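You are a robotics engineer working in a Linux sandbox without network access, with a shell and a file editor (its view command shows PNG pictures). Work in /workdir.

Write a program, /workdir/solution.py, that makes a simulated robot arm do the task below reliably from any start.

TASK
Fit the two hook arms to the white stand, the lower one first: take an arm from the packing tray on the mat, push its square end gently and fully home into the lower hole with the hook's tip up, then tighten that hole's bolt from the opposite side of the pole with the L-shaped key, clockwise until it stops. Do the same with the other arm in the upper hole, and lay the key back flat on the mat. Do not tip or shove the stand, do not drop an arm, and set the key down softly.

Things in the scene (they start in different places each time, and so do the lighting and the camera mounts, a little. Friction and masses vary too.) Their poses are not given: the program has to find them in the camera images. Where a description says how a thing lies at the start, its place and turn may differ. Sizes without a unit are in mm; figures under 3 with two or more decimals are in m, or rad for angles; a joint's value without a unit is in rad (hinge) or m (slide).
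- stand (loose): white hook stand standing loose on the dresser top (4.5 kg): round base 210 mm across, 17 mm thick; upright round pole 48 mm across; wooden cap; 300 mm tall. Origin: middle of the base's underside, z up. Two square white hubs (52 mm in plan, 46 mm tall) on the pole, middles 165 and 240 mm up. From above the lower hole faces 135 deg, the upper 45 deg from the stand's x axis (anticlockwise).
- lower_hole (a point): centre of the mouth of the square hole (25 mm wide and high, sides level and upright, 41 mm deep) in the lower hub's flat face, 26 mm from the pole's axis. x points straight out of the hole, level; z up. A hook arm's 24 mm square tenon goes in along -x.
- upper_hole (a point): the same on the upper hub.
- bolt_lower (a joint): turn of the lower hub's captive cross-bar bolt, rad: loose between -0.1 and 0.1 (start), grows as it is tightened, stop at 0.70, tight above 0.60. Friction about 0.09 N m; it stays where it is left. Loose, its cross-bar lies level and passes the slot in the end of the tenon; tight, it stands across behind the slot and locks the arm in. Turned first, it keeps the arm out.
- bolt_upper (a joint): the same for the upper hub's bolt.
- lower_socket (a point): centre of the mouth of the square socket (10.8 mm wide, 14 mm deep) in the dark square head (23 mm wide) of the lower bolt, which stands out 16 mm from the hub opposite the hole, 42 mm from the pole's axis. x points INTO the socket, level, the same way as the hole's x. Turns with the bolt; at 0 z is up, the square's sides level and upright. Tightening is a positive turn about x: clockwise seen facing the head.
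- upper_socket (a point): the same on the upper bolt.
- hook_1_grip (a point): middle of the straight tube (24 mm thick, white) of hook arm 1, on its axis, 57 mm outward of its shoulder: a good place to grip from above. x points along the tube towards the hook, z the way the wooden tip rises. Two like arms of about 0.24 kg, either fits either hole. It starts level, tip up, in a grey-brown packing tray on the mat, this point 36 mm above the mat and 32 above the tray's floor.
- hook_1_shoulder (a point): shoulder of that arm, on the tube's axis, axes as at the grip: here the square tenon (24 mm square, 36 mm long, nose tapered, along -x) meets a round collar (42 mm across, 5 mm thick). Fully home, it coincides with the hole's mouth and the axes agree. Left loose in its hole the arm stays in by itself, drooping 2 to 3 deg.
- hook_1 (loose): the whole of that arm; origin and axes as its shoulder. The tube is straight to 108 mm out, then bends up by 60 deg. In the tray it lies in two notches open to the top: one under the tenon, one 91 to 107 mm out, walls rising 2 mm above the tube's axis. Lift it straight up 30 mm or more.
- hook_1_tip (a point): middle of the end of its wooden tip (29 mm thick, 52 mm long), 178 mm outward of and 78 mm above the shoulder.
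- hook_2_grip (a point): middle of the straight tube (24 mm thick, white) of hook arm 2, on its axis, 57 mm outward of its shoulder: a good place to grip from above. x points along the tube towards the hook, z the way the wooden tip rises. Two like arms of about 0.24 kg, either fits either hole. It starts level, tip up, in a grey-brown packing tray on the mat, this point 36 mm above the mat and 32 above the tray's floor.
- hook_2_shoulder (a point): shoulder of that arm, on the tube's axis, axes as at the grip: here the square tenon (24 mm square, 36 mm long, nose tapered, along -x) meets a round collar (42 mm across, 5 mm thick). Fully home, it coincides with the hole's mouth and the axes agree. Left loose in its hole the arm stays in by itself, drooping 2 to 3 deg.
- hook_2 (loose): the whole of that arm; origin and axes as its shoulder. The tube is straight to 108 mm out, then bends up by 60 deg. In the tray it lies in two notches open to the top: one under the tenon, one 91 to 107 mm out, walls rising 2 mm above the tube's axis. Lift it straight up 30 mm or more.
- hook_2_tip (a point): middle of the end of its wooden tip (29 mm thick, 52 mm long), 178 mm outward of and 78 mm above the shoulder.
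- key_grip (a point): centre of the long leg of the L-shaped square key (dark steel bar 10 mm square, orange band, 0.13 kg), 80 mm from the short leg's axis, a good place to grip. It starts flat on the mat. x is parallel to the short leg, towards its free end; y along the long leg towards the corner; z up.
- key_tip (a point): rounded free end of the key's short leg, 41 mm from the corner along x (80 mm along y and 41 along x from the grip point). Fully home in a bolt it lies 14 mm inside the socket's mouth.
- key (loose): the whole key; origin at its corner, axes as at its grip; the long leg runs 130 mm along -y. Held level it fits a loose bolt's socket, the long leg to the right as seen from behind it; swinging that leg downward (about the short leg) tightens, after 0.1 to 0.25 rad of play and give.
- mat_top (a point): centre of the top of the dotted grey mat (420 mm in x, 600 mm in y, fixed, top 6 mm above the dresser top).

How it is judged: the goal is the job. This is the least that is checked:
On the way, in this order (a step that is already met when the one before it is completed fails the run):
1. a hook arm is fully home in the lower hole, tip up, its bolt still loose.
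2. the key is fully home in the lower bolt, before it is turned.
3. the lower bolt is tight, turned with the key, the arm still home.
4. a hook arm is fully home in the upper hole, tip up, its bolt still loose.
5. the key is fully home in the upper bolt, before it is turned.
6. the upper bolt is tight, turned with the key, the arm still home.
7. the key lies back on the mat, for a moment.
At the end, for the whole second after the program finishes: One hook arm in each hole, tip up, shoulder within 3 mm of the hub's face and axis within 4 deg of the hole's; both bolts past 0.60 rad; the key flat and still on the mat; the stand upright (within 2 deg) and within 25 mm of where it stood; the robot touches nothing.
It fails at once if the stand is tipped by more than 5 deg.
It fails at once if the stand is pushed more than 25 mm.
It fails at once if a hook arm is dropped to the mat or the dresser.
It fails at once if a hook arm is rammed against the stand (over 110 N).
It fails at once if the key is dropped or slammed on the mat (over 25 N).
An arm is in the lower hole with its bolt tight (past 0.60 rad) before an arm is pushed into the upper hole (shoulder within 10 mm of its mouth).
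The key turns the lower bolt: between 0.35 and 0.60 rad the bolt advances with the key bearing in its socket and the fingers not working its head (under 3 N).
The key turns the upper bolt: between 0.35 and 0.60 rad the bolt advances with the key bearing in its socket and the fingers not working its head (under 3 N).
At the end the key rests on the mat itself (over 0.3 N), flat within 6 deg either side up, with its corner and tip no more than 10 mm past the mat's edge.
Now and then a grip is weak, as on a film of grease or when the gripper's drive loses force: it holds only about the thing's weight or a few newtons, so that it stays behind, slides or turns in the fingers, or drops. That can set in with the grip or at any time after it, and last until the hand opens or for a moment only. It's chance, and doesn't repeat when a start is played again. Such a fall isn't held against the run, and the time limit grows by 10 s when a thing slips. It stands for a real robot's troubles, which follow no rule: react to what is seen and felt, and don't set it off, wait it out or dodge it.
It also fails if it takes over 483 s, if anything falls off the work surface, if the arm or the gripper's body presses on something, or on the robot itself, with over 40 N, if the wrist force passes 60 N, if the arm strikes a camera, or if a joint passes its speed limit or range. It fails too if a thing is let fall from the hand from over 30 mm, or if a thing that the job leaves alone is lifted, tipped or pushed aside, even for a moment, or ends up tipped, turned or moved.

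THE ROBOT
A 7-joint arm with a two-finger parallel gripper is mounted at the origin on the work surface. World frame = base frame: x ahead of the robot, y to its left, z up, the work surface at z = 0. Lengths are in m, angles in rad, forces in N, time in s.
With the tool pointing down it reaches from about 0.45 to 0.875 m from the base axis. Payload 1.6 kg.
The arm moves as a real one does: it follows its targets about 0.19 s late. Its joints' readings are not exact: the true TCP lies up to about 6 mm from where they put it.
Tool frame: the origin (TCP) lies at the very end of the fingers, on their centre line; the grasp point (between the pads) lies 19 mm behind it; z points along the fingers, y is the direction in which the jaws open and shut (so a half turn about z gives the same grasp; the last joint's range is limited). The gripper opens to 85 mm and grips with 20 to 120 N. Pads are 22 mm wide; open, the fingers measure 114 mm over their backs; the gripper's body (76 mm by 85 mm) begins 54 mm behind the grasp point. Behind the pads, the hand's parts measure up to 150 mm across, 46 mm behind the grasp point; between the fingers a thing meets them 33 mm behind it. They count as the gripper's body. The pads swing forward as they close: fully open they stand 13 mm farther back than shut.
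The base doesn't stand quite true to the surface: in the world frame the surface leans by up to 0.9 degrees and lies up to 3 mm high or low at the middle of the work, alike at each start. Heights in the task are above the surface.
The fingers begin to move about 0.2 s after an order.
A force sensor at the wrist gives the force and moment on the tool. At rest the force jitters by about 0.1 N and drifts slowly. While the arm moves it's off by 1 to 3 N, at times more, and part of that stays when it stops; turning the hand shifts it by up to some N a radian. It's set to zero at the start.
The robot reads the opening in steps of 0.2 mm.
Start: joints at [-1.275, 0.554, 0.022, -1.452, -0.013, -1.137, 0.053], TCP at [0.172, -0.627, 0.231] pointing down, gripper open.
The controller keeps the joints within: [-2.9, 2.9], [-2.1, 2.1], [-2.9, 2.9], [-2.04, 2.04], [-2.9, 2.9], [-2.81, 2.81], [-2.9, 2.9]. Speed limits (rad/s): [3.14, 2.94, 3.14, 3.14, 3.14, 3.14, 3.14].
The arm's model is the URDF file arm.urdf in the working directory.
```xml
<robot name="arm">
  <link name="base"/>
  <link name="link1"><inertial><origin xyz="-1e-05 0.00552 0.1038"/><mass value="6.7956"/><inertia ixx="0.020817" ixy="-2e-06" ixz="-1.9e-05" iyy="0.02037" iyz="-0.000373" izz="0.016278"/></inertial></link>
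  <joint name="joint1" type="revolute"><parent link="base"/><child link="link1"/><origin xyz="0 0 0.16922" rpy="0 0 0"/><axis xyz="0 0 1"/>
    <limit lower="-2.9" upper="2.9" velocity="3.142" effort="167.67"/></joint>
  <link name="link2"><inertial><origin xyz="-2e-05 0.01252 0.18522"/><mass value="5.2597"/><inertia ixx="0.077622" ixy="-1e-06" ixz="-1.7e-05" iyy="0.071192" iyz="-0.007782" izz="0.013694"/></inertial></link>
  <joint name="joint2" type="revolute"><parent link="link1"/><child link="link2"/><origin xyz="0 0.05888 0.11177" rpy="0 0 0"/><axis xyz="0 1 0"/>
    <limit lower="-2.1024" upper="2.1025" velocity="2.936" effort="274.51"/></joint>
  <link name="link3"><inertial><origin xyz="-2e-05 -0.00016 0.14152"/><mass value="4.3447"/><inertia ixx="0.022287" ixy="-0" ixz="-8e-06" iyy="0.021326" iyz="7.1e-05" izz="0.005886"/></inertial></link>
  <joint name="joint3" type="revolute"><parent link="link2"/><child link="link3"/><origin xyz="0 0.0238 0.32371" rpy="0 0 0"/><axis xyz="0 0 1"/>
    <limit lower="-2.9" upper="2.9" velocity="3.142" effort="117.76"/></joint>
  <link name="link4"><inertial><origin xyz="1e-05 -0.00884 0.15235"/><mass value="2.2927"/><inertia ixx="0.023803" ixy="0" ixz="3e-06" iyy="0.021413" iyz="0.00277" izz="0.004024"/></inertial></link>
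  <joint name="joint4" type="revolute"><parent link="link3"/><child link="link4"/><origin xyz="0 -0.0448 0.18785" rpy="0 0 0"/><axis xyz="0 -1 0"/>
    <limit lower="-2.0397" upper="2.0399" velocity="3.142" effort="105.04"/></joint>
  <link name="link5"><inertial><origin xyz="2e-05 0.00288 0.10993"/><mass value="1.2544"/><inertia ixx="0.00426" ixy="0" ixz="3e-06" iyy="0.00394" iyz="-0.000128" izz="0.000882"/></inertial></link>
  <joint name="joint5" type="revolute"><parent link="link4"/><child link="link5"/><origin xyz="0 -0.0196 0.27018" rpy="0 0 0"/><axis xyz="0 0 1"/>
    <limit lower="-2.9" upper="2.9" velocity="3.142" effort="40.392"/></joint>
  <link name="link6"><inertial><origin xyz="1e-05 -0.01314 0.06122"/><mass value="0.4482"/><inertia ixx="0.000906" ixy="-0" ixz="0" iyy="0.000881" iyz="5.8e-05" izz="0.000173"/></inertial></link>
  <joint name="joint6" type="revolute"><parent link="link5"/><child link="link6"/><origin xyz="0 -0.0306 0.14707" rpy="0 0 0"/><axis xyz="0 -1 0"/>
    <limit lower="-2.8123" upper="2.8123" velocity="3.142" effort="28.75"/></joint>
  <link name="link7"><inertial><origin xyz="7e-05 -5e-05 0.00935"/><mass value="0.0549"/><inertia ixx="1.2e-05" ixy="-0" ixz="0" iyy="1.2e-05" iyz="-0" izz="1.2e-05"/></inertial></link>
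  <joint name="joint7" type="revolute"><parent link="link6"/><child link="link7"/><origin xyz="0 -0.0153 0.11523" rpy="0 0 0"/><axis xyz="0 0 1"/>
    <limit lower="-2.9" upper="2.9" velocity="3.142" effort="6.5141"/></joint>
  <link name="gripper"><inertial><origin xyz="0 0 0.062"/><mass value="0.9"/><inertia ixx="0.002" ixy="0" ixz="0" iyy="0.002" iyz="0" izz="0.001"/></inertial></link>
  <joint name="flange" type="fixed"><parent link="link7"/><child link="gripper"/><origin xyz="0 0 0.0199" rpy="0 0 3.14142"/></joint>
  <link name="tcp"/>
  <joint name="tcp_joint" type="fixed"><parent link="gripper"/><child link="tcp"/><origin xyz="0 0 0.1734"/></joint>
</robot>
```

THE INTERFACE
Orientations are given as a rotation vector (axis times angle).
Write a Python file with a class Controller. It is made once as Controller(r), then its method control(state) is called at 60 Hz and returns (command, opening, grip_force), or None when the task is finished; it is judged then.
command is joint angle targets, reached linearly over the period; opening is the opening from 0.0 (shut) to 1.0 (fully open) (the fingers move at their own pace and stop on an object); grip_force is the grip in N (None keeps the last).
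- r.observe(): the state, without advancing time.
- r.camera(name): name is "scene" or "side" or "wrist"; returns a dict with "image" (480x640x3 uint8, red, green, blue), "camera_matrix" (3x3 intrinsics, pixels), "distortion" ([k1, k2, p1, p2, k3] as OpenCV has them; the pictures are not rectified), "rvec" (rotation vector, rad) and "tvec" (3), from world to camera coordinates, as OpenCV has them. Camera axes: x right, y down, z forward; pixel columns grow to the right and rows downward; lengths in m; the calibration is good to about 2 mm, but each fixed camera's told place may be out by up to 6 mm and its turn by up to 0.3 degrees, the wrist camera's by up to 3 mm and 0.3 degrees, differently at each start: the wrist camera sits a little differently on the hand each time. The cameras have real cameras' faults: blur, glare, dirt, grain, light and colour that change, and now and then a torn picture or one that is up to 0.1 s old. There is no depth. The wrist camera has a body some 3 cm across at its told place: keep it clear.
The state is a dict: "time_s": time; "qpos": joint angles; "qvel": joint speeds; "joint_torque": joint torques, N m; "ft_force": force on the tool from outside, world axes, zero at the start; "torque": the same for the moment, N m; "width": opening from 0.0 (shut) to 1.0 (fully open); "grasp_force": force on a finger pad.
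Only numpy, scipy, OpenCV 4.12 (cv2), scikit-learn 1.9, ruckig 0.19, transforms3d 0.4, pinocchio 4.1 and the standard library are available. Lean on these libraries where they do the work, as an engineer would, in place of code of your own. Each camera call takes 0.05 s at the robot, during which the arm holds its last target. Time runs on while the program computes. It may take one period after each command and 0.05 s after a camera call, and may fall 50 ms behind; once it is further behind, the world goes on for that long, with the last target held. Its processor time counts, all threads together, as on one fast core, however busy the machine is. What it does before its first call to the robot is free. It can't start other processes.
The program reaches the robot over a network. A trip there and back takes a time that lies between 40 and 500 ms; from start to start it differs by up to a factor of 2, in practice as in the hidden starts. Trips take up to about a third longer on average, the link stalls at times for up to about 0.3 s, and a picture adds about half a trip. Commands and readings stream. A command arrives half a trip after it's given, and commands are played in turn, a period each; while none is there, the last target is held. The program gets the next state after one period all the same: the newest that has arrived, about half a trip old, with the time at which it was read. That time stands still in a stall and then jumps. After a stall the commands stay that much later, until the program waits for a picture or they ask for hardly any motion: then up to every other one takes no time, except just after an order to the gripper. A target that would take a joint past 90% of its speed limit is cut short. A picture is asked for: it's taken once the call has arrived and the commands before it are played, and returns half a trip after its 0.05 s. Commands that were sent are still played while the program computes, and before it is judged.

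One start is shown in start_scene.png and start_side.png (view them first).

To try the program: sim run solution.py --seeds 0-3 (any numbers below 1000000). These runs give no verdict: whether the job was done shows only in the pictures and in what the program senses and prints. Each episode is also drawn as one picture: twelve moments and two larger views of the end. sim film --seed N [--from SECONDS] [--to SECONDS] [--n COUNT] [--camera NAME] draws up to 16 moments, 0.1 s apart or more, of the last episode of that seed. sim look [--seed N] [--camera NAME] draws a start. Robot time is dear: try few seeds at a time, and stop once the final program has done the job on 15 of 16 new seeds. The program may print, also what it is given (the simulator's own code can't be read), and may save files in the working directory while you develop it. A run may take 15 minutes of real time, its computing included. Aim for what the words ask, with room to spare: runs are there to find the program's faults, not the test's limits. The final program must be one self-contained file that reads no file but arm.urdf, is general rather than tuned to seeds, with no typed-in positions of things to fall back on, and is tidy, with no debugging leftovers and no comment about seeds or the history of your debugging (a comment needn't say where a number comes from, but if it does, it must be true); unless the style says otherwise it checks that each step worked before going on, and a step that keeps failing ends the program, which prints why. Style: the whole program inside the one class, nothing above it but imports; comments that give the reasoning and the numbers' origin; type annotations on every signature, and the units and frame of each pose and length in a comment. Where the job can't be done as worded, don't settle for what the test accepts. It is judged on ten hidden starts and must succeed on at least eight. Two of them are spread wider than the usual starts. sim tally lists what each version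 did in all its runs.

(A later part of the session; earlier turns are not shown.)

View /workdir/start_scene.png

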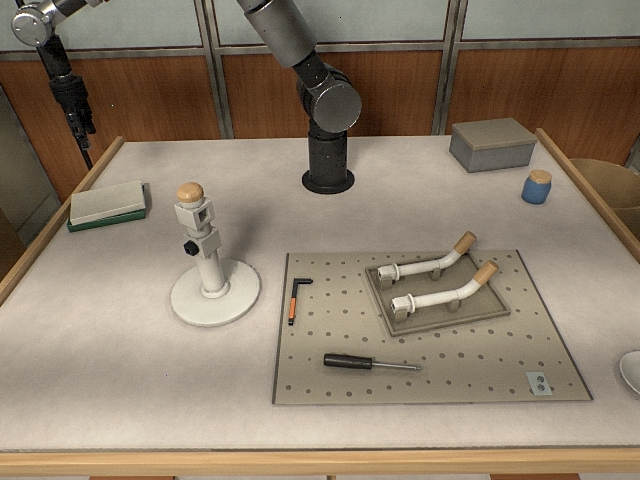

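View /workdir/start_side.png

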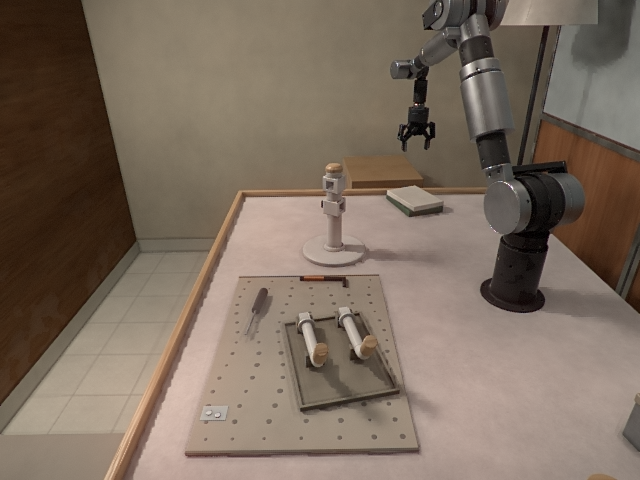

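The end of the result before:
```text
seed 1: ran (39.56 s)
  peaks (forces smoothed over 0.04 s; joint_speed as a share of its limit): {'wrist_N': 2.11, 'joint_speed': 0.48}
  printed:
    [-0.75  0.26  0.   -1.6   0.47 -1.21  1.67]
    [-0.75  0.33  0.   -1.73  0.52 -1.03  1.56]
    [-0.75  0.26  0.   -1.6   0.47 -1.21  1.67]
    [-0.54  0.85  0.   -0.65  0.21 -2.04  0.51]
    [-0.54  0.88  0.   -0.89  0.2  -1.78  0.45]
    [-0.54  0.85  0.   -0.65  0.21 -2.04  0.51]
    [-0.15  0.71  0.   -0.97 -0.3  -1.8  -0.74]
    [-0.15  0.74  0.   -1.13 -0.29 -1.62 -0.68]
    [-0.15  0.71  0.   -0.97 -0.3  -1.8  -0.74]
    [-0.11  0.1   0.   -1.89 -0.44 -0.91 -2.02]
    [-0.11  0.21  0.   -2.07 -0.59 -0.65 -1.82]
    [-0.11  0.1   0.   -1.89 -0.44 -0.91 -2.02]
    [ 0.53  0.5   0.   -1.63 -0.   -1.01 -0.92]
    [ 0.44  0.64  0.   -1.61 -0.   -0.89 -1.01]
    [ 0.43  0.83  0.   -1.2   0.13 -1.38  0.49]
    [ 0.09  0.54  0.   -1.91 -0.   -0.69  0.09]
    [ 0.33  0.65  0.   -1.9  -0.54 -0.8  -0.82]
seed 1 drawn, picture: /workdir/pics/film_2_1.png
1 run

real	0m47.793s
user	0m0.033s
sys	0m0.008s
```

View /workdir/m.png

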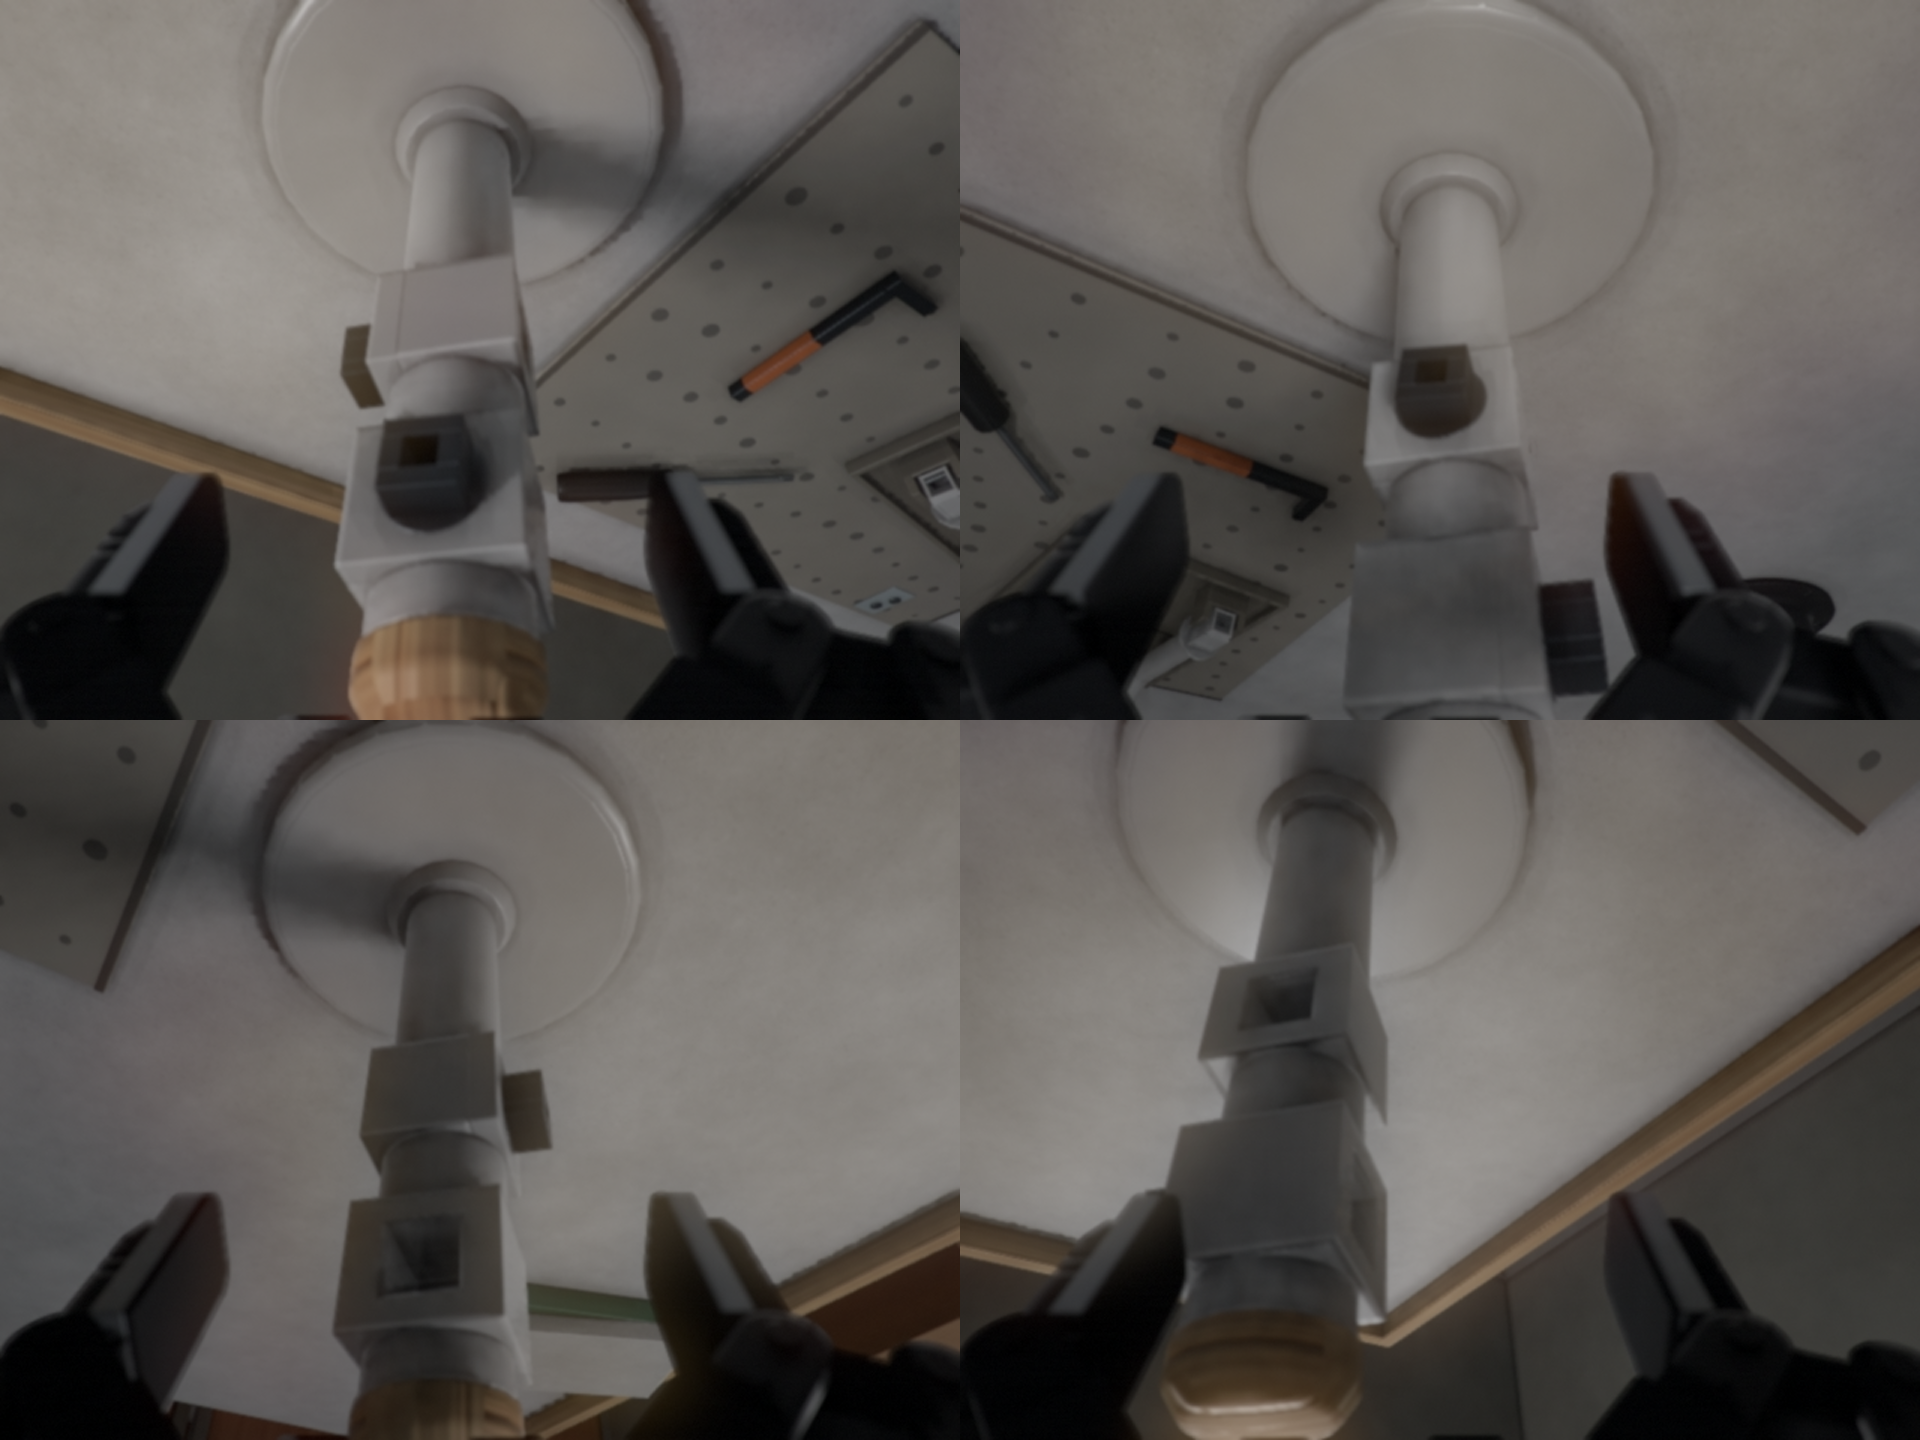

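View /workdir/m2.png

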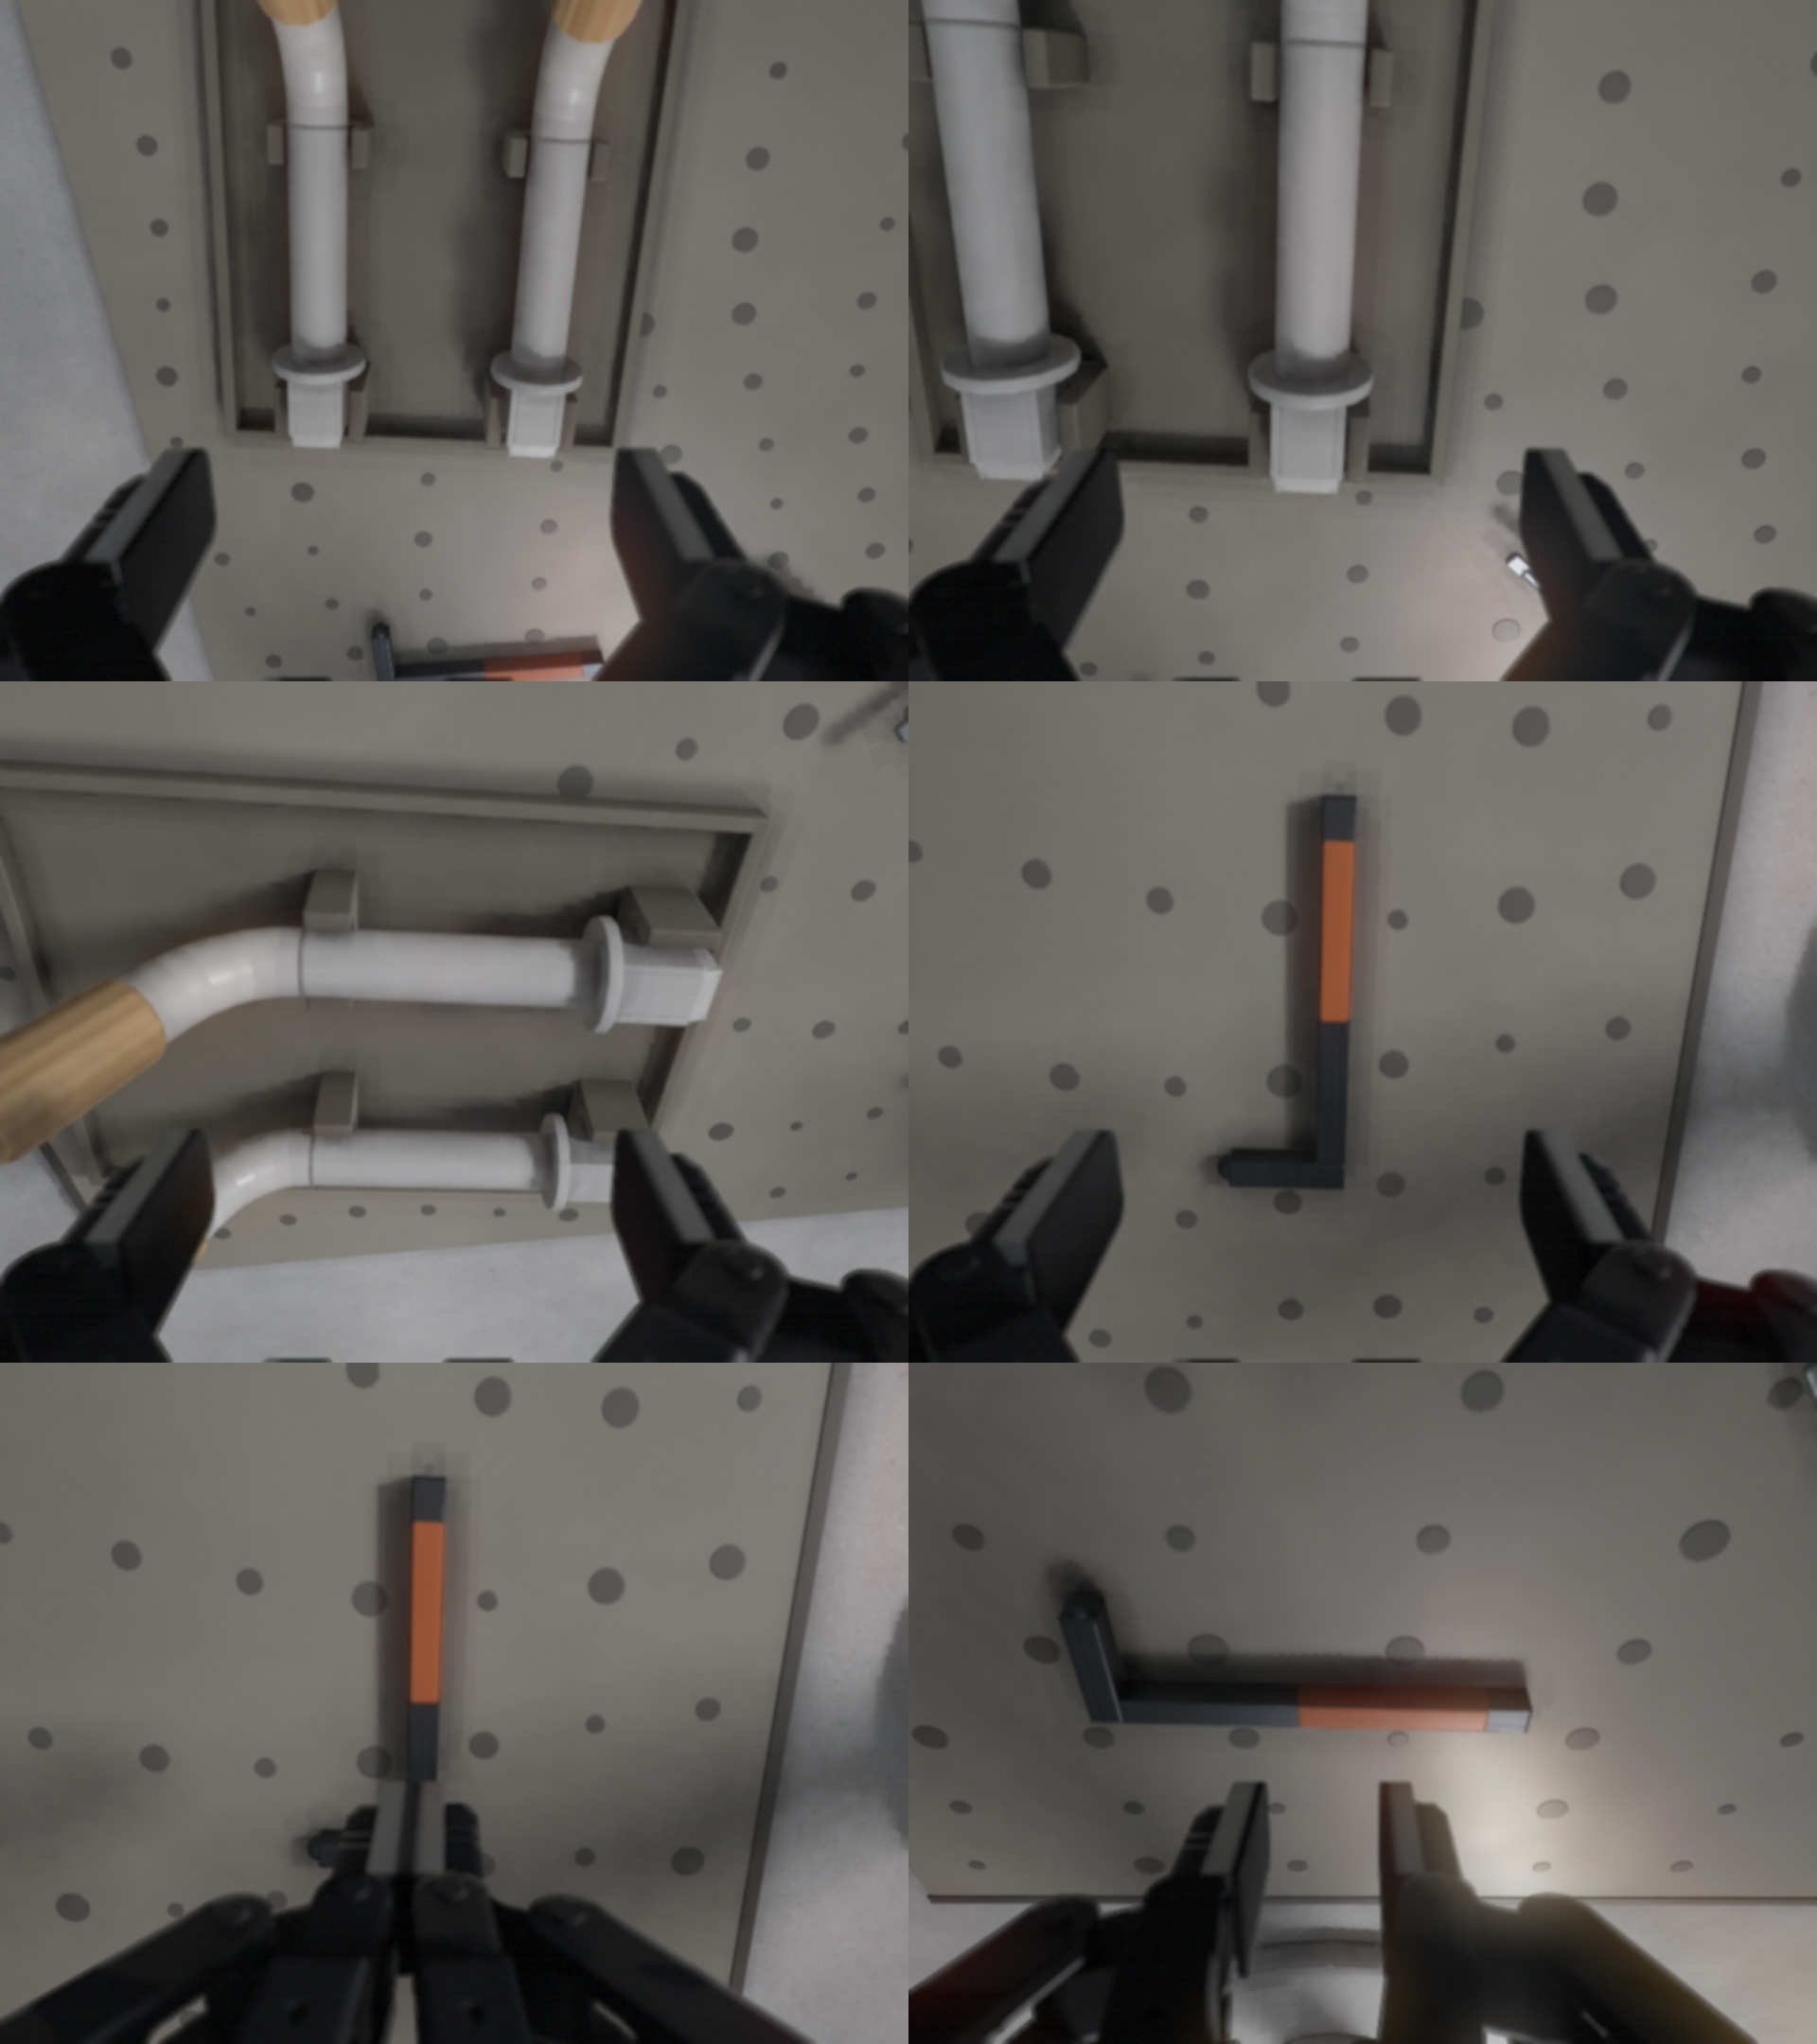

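```bash
cd /workdir; cat > dev/a1.py <<'E'
import pickle,cv2,numpy as np,sys
sys.path.insert(0,'dev')
from p1 import *
np.set_printoptions(precision=3,suppress=True,linewidth=170)
l,p=pickle.load(open('data/p1.pkl','rb')); s=Controller(None)
for c in p[2:]:
    C=np.eye(4); C[:3,:3]=cv2.Rodrigues(np.array(c['rvec']))[0]; C[:3,3]=c['tvec']; X=np.linalg.inv(C@s.fk(c['q']))
    print(c['tag'],(c['q']-c['qc'])*1e3,(s.fk(c['q'])-s.fk(c['qc']))[:3,3]*1e3,X[:3,3]*1e3)
for i in range(0,560,8):
    st,q,op,tag=l[i]; print(i,round(st['time_s'],2),tag,(s.fk(st['qpos'])-s.fk(q))[:3,3]*1e3,st['ft_force'],st['torque'],abs(st['qvel']).max().round(3))
for i in range(1,len(l)):
    if l[i-1][3] and not l[i][3]: print(l[i-1][3],l[i][0]['ft_force'],l[i][0]['torque'],l[i][0]['width'],l[i][0]['grasp_force'])
print([(round(x[0]['width'],2),round(x[0]['grasp_force'])) for x in l if x[2]==0][::4])
z=lambda i,x,y:cv2.resize(np.clip(p[i]['image'][y:y+130,x:x+160,::-1]*1.5,0,255).astype('u1'),None,fx=5,fy=5,interpolation=cv2.INTER_CUBIC)
cv2.imwrite('m.png',np.vstack([np.hstack([z(3,210,260),z(9,380,130)]),np.hstack([z(8,210,230),z(10,190,280)])]))
E
python3 dev/a1.py
```

View /workdir/m.png

```text
start [-0.008 -0.023 -0.003  0.031  0.    -0.011  0.   ] [-0.003 -0.014  0.027] [  82.155    5.161 -142.935]
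stand225 [-0.023 -0.015  0.037  0.015  0.002  0.003  0.004] [ 0.012 -0.002  0.015] [  82.099    5.166 -143.014]
stand315 [-0.003 -0.014 -0.107  0.032 -0.002 -0.002 -0.007] [-0.02  -0.049  0.023] [  82.135    5.153 -142.993]
stand45 [ 0.031  0.003 -0.081  0.018 -0.019 -0.044 -0.007] [-0.017 -0.022  0.021] [  82.13     5.172 -142.994]
stand135 [-0.015 -0.499  0.152  0.024  0.004  0.005 -0.009] [0.054 0.07  0.28 ] [  82.137    5.177 -142.946]
tray [-0.005 -0.545  0.192 -0.008 -0.001  0.004  0.004] [-0.002  0.121  0.313] [  82.012    5.275 -142.923]
hook [-0.05  -0.038 -0.391  0.102 -0.012 -0.019 -0.012] [ 0.134 -0.235  0.083] [  82.296    5.068 -143.138]
hook2 [-0.009  0.002  0.053  0.007  0.006  0.009  0.005] [-0.003  0.026 -0.003] [  82.111    5.178 -143.073]
key [ 0.024  0.064  0.373  0.057  0.041 -0.029 -0.005] [ 0.03   0.23  -0.041] [  82.217    4.886 -142.836]
keyshut [-0.014  0.006 -0.042  0.011  0.003 -0.007 -0.001] [ 0.001 -0.03   0.002] [  82.151    5.172 -142.939]
key2 [ 0.01  -0.023 -0.37  -0.019  0.002  0.019 -0.025] [ 0.001 -0.204  0.055] [  82.062    5.181 -142.926]
0 0.0 start [0. 0. 0.] [0. 0. 0.] [ 0.003 -0.006  0.002] 0.001
8 0.0 start [0. 0. 0.] [0. 0. 0.] [ 0.003 -0.006  0.002] 0.001
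16 0.06 start [ 0.002 -0.002  0.002] [ 0.129 -0.003  0.052] [-0.004 -0.004  0.003] 0.001
24 0.19 start [-0.002 -0.011  0.012] [ 0.03  -0.    -0.079] [-0.    -0.003  0.003] 0.002
32 0.33 start [ 0.004 -0.016  0.024] [-0.011  0.078 -0.011] [-0.01   0.005  0.011] 0.0
40 0.44 start [-0.003 -0.016  0.02 ] [-0.047 -0.105 -0.059] [ 0.007 -0.006 -0.001] 0.001
48 0.6  [ 0.003 -0.015  0.019] [ 0.003 -0.066  0.069] [0.003 0.004 0.   ] 0.001
56 2.77  [ 0.001 -0.017 -2.709] [-0.059 -0.012  0.027] [ 0.001 -0.004 -0.004] 0.001
64 2.91  [  0.006  -0.021 -15.17 ] [-0.032 -0.072  0.021] [-0.001  0.002  0.005] 0.001
72 3.05  [ -0.001  -0.02  -39.225] [-0.021  0.024  0.028] [ 0.003 -0.002 -0.006] 0.001
80 3.17  [  0.008  -0.017 -71.76 ] [0.009 0.061 0.001] [0.004 0.003 0.001] 0.0
88 3.32  [   0.037   -0.143 -106.101] [-0.168  0.117 -0.361] [-0.     0.005 -0.002] 0.044
96 3.44  [  -0.109    0.135 -132.175] [ 0.336 -0.153  0.285] [-0.006 -0.004 -0.002] 0.155
104 3.59  [  -0.244    0.006 -135.771] [-0.08   0.128 -2.162] [ 0.004 -0.009  0.007] 0.339
112 3.72  [  -0.352   -0.425 -120.599] [ 0.381  0.205 -0.363] [-0.002 -0.007  0.001] 0.448
120 3.84  [ -0.325  -0.589 -92.593] [-0.123  0.802 -0.827] [0.005 0.002 0.012] 0.531
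128 3.99  [ -2.363  -1.83  -54.766] [-1.383  0.424 -0.166] [ 0.011  0.007 -0.002] 0.516
136 4.12  [-12.19   -6.733 -26.654] [ 0.735 -0.217  1.145] [ 0.008 -0.005 -0.001] 0.404
144 4.24  [-33.092 -17.734  -5.662] [ 0.146 -0.068  0.22 ] [0.001 0.002 0.004] 0.24
152 4.37  [-64.989 -36.398   6.623] [ 0.37  -0.1    0.893] [0.005 0.009 0.002] 0.089
160 4.51  [-104.858  -63.732   14.084] [-0.033  0.047  0.04 ] [ 0.004  0.004 -0.001] 0.039
168 4.65  [-144.861  -98.414   19.87 ] [ 0.349 -0.781  0.458] [-0.01   0.03   0.005] 0.207
176 4.78  [-175.801 -135.235   23.53 ] [-0.403 -0.958 -0.24 ] [-0.022  0.045  0.006] 0.47
184 4.91  [-193.169 -169.797   25.338] [-0.81  -0.688 -0.31 ] [-0.032  0.06  -0.002] 0.762
192 5.05  [-188.914 -192.775   24.288] [-2.31  -0.932 -0.249] [-0.048  0.076  0.001] 1.078
200 5.19  [-167.558 -199.742   21.305] [ 0.074 -0.866  1.831] [-0.046  0.094  0.001] 1.329
208 5.32  [-140.624 -193.219   17.928] [-1.743 -0.935  0.651] [-0.061  0.109 -0.007] 1.462
216 5.45  [-106.228 -167.658   13.802] [ 1.026  0.02  -0.919] [-0.074  0.117  0.001] 1.494
224 5.58  [ -72.709 -129.855    9.853] [ 1.527  0.808 -1.006] [-0.081  0.155 -0.01 ] 1.406
232 5.72  [-42.751 -85.437   6.302] [-0.432  0.93  -1.293] [-0.083  0.177  0.001] 1.2
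240 5.85  [-23.921 -51.303   7.204] [-0.161  0.489 -0.512] [-0.1    0.184  0.013] 0.943
248 5.96  [-13.826 -28.163  21.613] [-1.362  0.181 -1.321] [-0.096  0.213  0.015] 0.689
256 6.09  [-6.336 -9.603 46.736] [-0.11   0.966 -0.067] [-0.113  0.22   0.011] 0.383
264 6.25  [-1.808 -0.945 72.052] [-0.411  0.793  0.323] [-0.138  0.231  0.008] 0.116
272 6.38  [-0.257 -0.408 86.804] [-0.942  0.261 -0.091] [-0.15   0.234  0.007] 0.042
280 6.51  [ 0.636 -0.683 84.924] [-0.186 -0.331  0.589] [-0.141  0.223  0.001] 0.178
288 6.64 stand225 [ 1.742 -0.851 67.145] [-0.863 -0.5    0.417] [-0.144  0.229 -0.   ] 0.329
296 6.78 stand225 [ 2.127 -0.549 39.609] [-1.753  0.641 -0.875] [-0.153  0.242 -0.006] 0.373
304 6.92 stand225 [ 1.213  0.285 16.166] [-1.75   0.743 -1.147] [-0.159  0.258  0.002] 0.269
312 7.06 stand225 [0.418 0.754 3.221] [-0.379 -0.097 -0.973] [-0.164  0.253  0.011] 0.098
320 7.17 stand225 [0.523 0.576 1.105] [-0.747  0.207 -0.228] [-0.144  0.242  0.002] 0.028
328 7.28 stand225 [0.564 0.46  0.77 ] [-0.412 -0.169 -0.144] [-0.145  0.233  0.001] 0.009
336 8.14  [-0.282  0.124 -3.14 ] [-0.408  0.015  0.137] [-0.151  0.241  0.001] 0.001
344 8.27  [ -1.405   0.571 -18.7  ] [-0.465 -0.033 -0.114] [-0.148  0.241 -0.   ] 0.001
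352 8.4  [ -2.112   0.874 -44.761] [-0.321  0.009  0.132] [-0.152  0.241  0.004] 0.002
360 8.55  [ -1.391   0.59  -70.974] [-0.374  0.093  0.214] [-0.151  0.244  0.005] 0.001
368 8.64  [ -0.276   0.117 -86.769] [-0.48  -0.073  0.152] [-0.155  0.234 -0.002] 0.009
376 8.8  [  0.316   0.384 -83.347] [-0.283 -0.34  -1.212] [-0.166  0.267  0.   ] 0.21
384 8.93  [  0.084  -0.337 -65.176] [-1.514  0.363 -1.477] [-0.16   0.237 -0.002] 0.34
392 9.07  [ -7.597   1.147 -39.834] [-0.297 -0.071 -0.37 ] [-0.151  0.223  0.004] 0.358
400 9.21  [-24.961   5.61  -19.754] [-0.142  0.088  1.377] [-0.135  0.216  0.001] 0.236
408 9.34  [-48.105  11.918 -11.636] [-0.82  -0.265  0.248] [-0.144  0.233  0.009] 0.095
416 9.47  [-71.117  18.502  -9.447] [-0.8    0.004 -0.491] [-0.146  0.249  0.008] 0.084
424 9.61  [-86.959  22.346  -4.908] [-1.579  0.627 -0.098] [-0.144  0.273  0.02 ] 0.352
432 9.74  [-90.193  21.39    1.13 ] [-0.335 -0.079  0.529] [-0.16   0.247  0.018] 0.757
440 9.88  [-80.969  16.465   6.742] [-0.209 -0.437  1.034] [-0.175  0.195  0.004] 1.087
448 10.01  [-63.284  10.015  10.411] [-0.079  0.216  0.405] [-0.214  0.12  -0.004] 1.377
456 10.15  [-40.762   3.794   9.65 ] [ 0.141 -0.779  2.188] [-0.235  0.016 -0.004] 1.451
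464 10.28  [-23.018   0.373   8.895] [ 2.113 -1.659  0.62 ] [-0.247 -0.075 -0.009] 1.293
472 10.4  [-13.388  -0.     23.725] [ 1.156 -0.207 -0.647] [-0.248 -0.121 -0.   ] 1.006
480 10.54  [-6.647  0.863 53.876] [ 0.284 -0.554 -1.17 ] [-0.235 -0.169 -0.002] 0.558
488 10.68  [-2.76   0.977 88.562] [ 0.023 -0.218 -0.299] [-0.231 -0.175 -0.009] 0.22
496 10.81  [ -0.532   0.172 112.624] [0.194 0.112 0.048] [-0.229 -0.168 -0.005] 0.07
504 10.93  [  0.966  -0.79  113.285] [0.382 0.444 1.805] [-0.208 -0.145  0.009] 0.252
512 11.07 stand315 [ 2.732 -1.501 88.406] [-1.343  0.212  2.3  ] [-0.213 -0.155  0.003] 0.484
520 11.22 stand315 [ 3.12  -1.636 54.614] [0.383 1.026 0.428] [-0.235 -0.161  0.007] 0.508
528 11.35 stand315 [ 1.733 -1.058 25.042] [ 0.749  1.531 -0.694] [-0.249 -0.168  0.004] 0.396
536 11.47 stand315 [ 0.138 -0.369  7.874] [ 0.482 -0.215 -1.599] [-0.254 -0.17   0.016] 0.179
544 11.61 stand315 [ 0.01  -0.286  2.279] [-0.207  0.157 -0.393] [-0.234 -0.165  0.002] 0.045
552 11.73 stand315 [ 0.157 -0.252  1.229] [ 0.254 -0.092 -0.293] [-0.226 -0.164  0.004] 0.012
start [ 0.003 -0.066  0.069] [0.003 0.004 0.   ] 0.9990632318501169 0.0
stand225 [-0.693 -0.24  -0.33 ] [-0.147  0.241 -0.002] 0.9990632318501169 0.0
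stand315 [ 0.29   0.073 -0.089] [-0.228 -0.159  0.006] 0.9990632318501169 0.0
stand45 [0.257 0.968 0.042] [ 0.171 -0.247  0.004] 0.9990632318501169 0.0
stand135 [-0.812  0.347 -0.119] [0.253 0.193 0.009] 0.9990632318501169 0.0
tray [-0.278  0.654  0.089] [ 0.015 -0.001  0.002] 0.9990632318501169 0.0
hook [-0.329  0.745  0.185] [0.023 0.004 0.014] 0.9990632318501169 0.0
hook2 [0.389 0.522 0.053] [ 0.016 -0.194  0.008] 0.9990632318501169 0.0
key [0.207 0.574 0.3  ] [ 0.007 -0.009  0.004] 0.9990632318501169 0.0
keyshut [0.035 0.566 0.256] [ 0.011 -0.002  0.011] 0.0 0.0
[(1.0, 0), (1.0, 0), (1.0, 0), (1.0, 0), (1.0, 0), (1.0, 0), (1.0, 0), (1.0, 0), (1.0, 0), (1.0, 0), (0.96, 0), (0.82, 0), (0.72, 0), (0.59, 0), (0.5, 0), (0.41, 0), (0.24, 0), (0.11, 0), (0.01, 0), (0.0, 0), (0.0, 0), (0.0, 0), (0.0, 0), (0.0, 0), (0.0, 0), (0.0, 0), (0.0, 0)]
```

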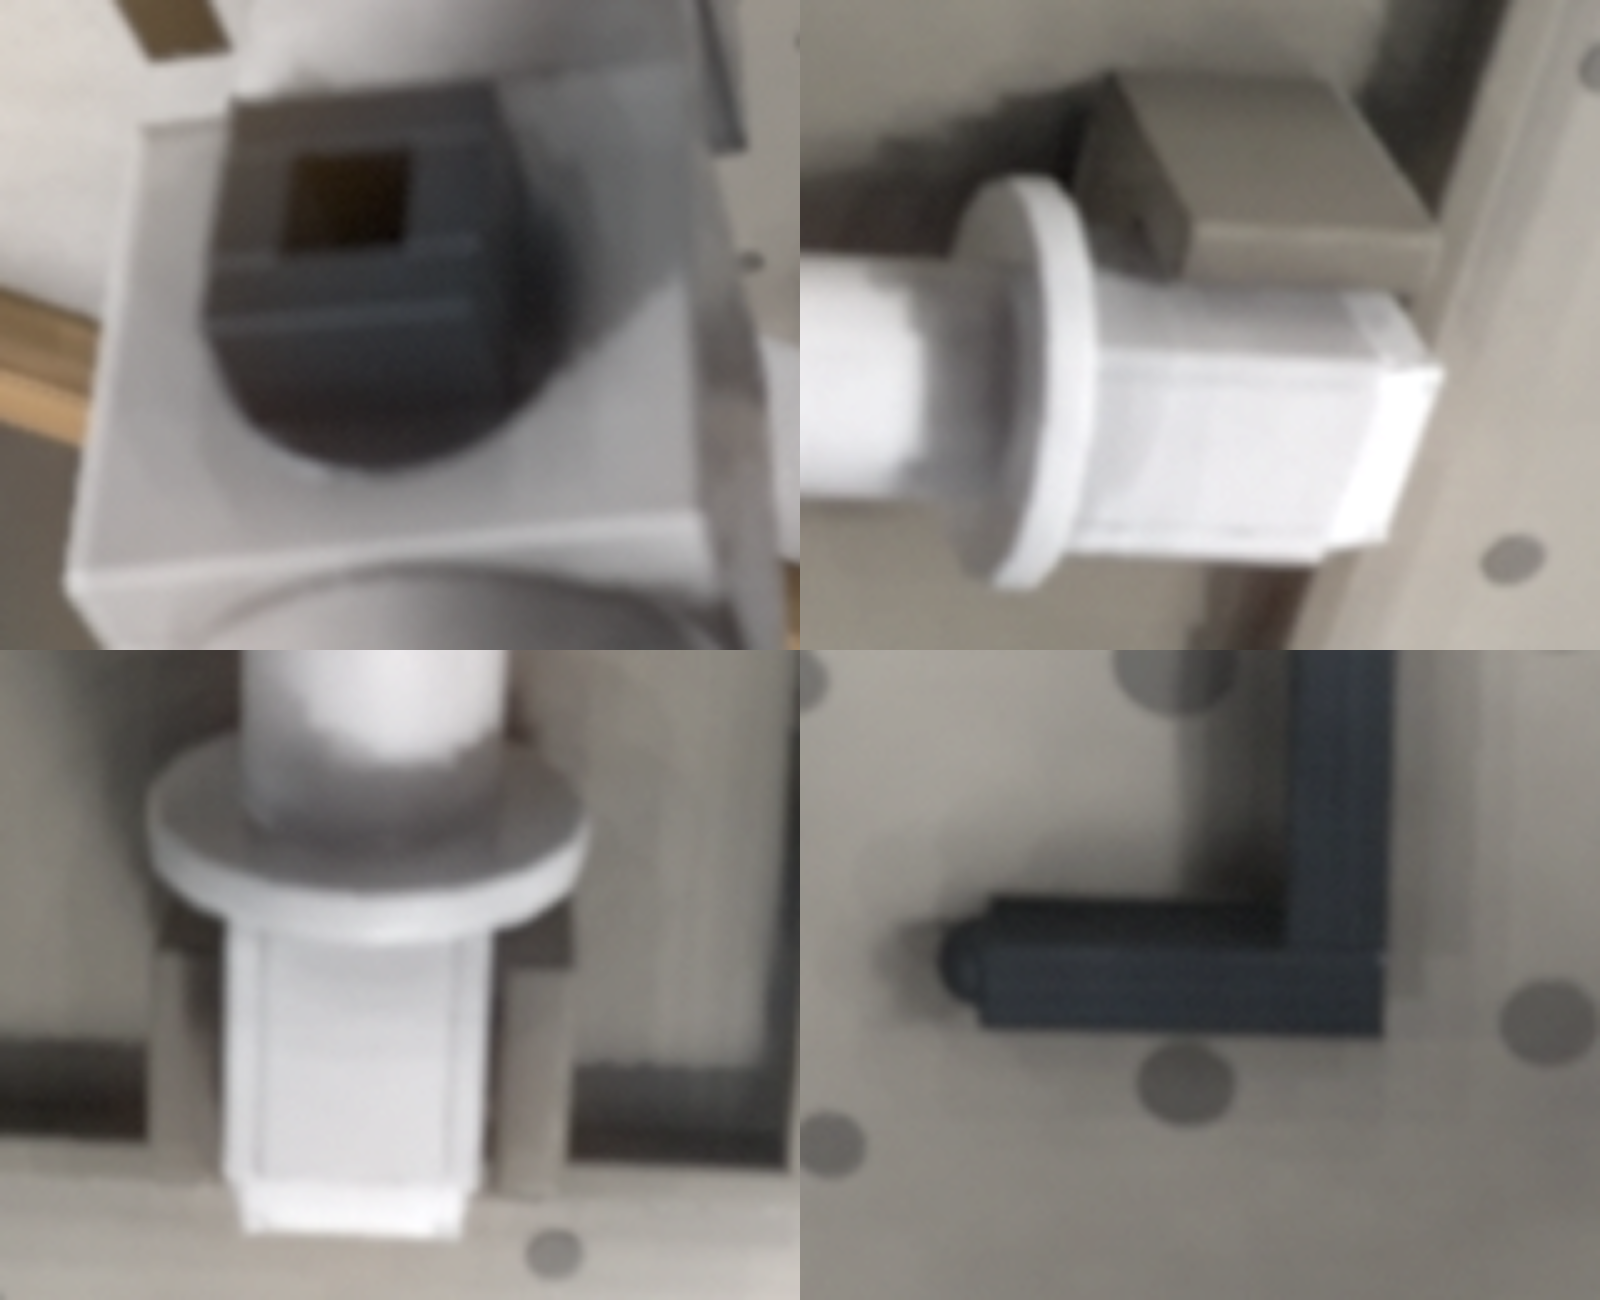

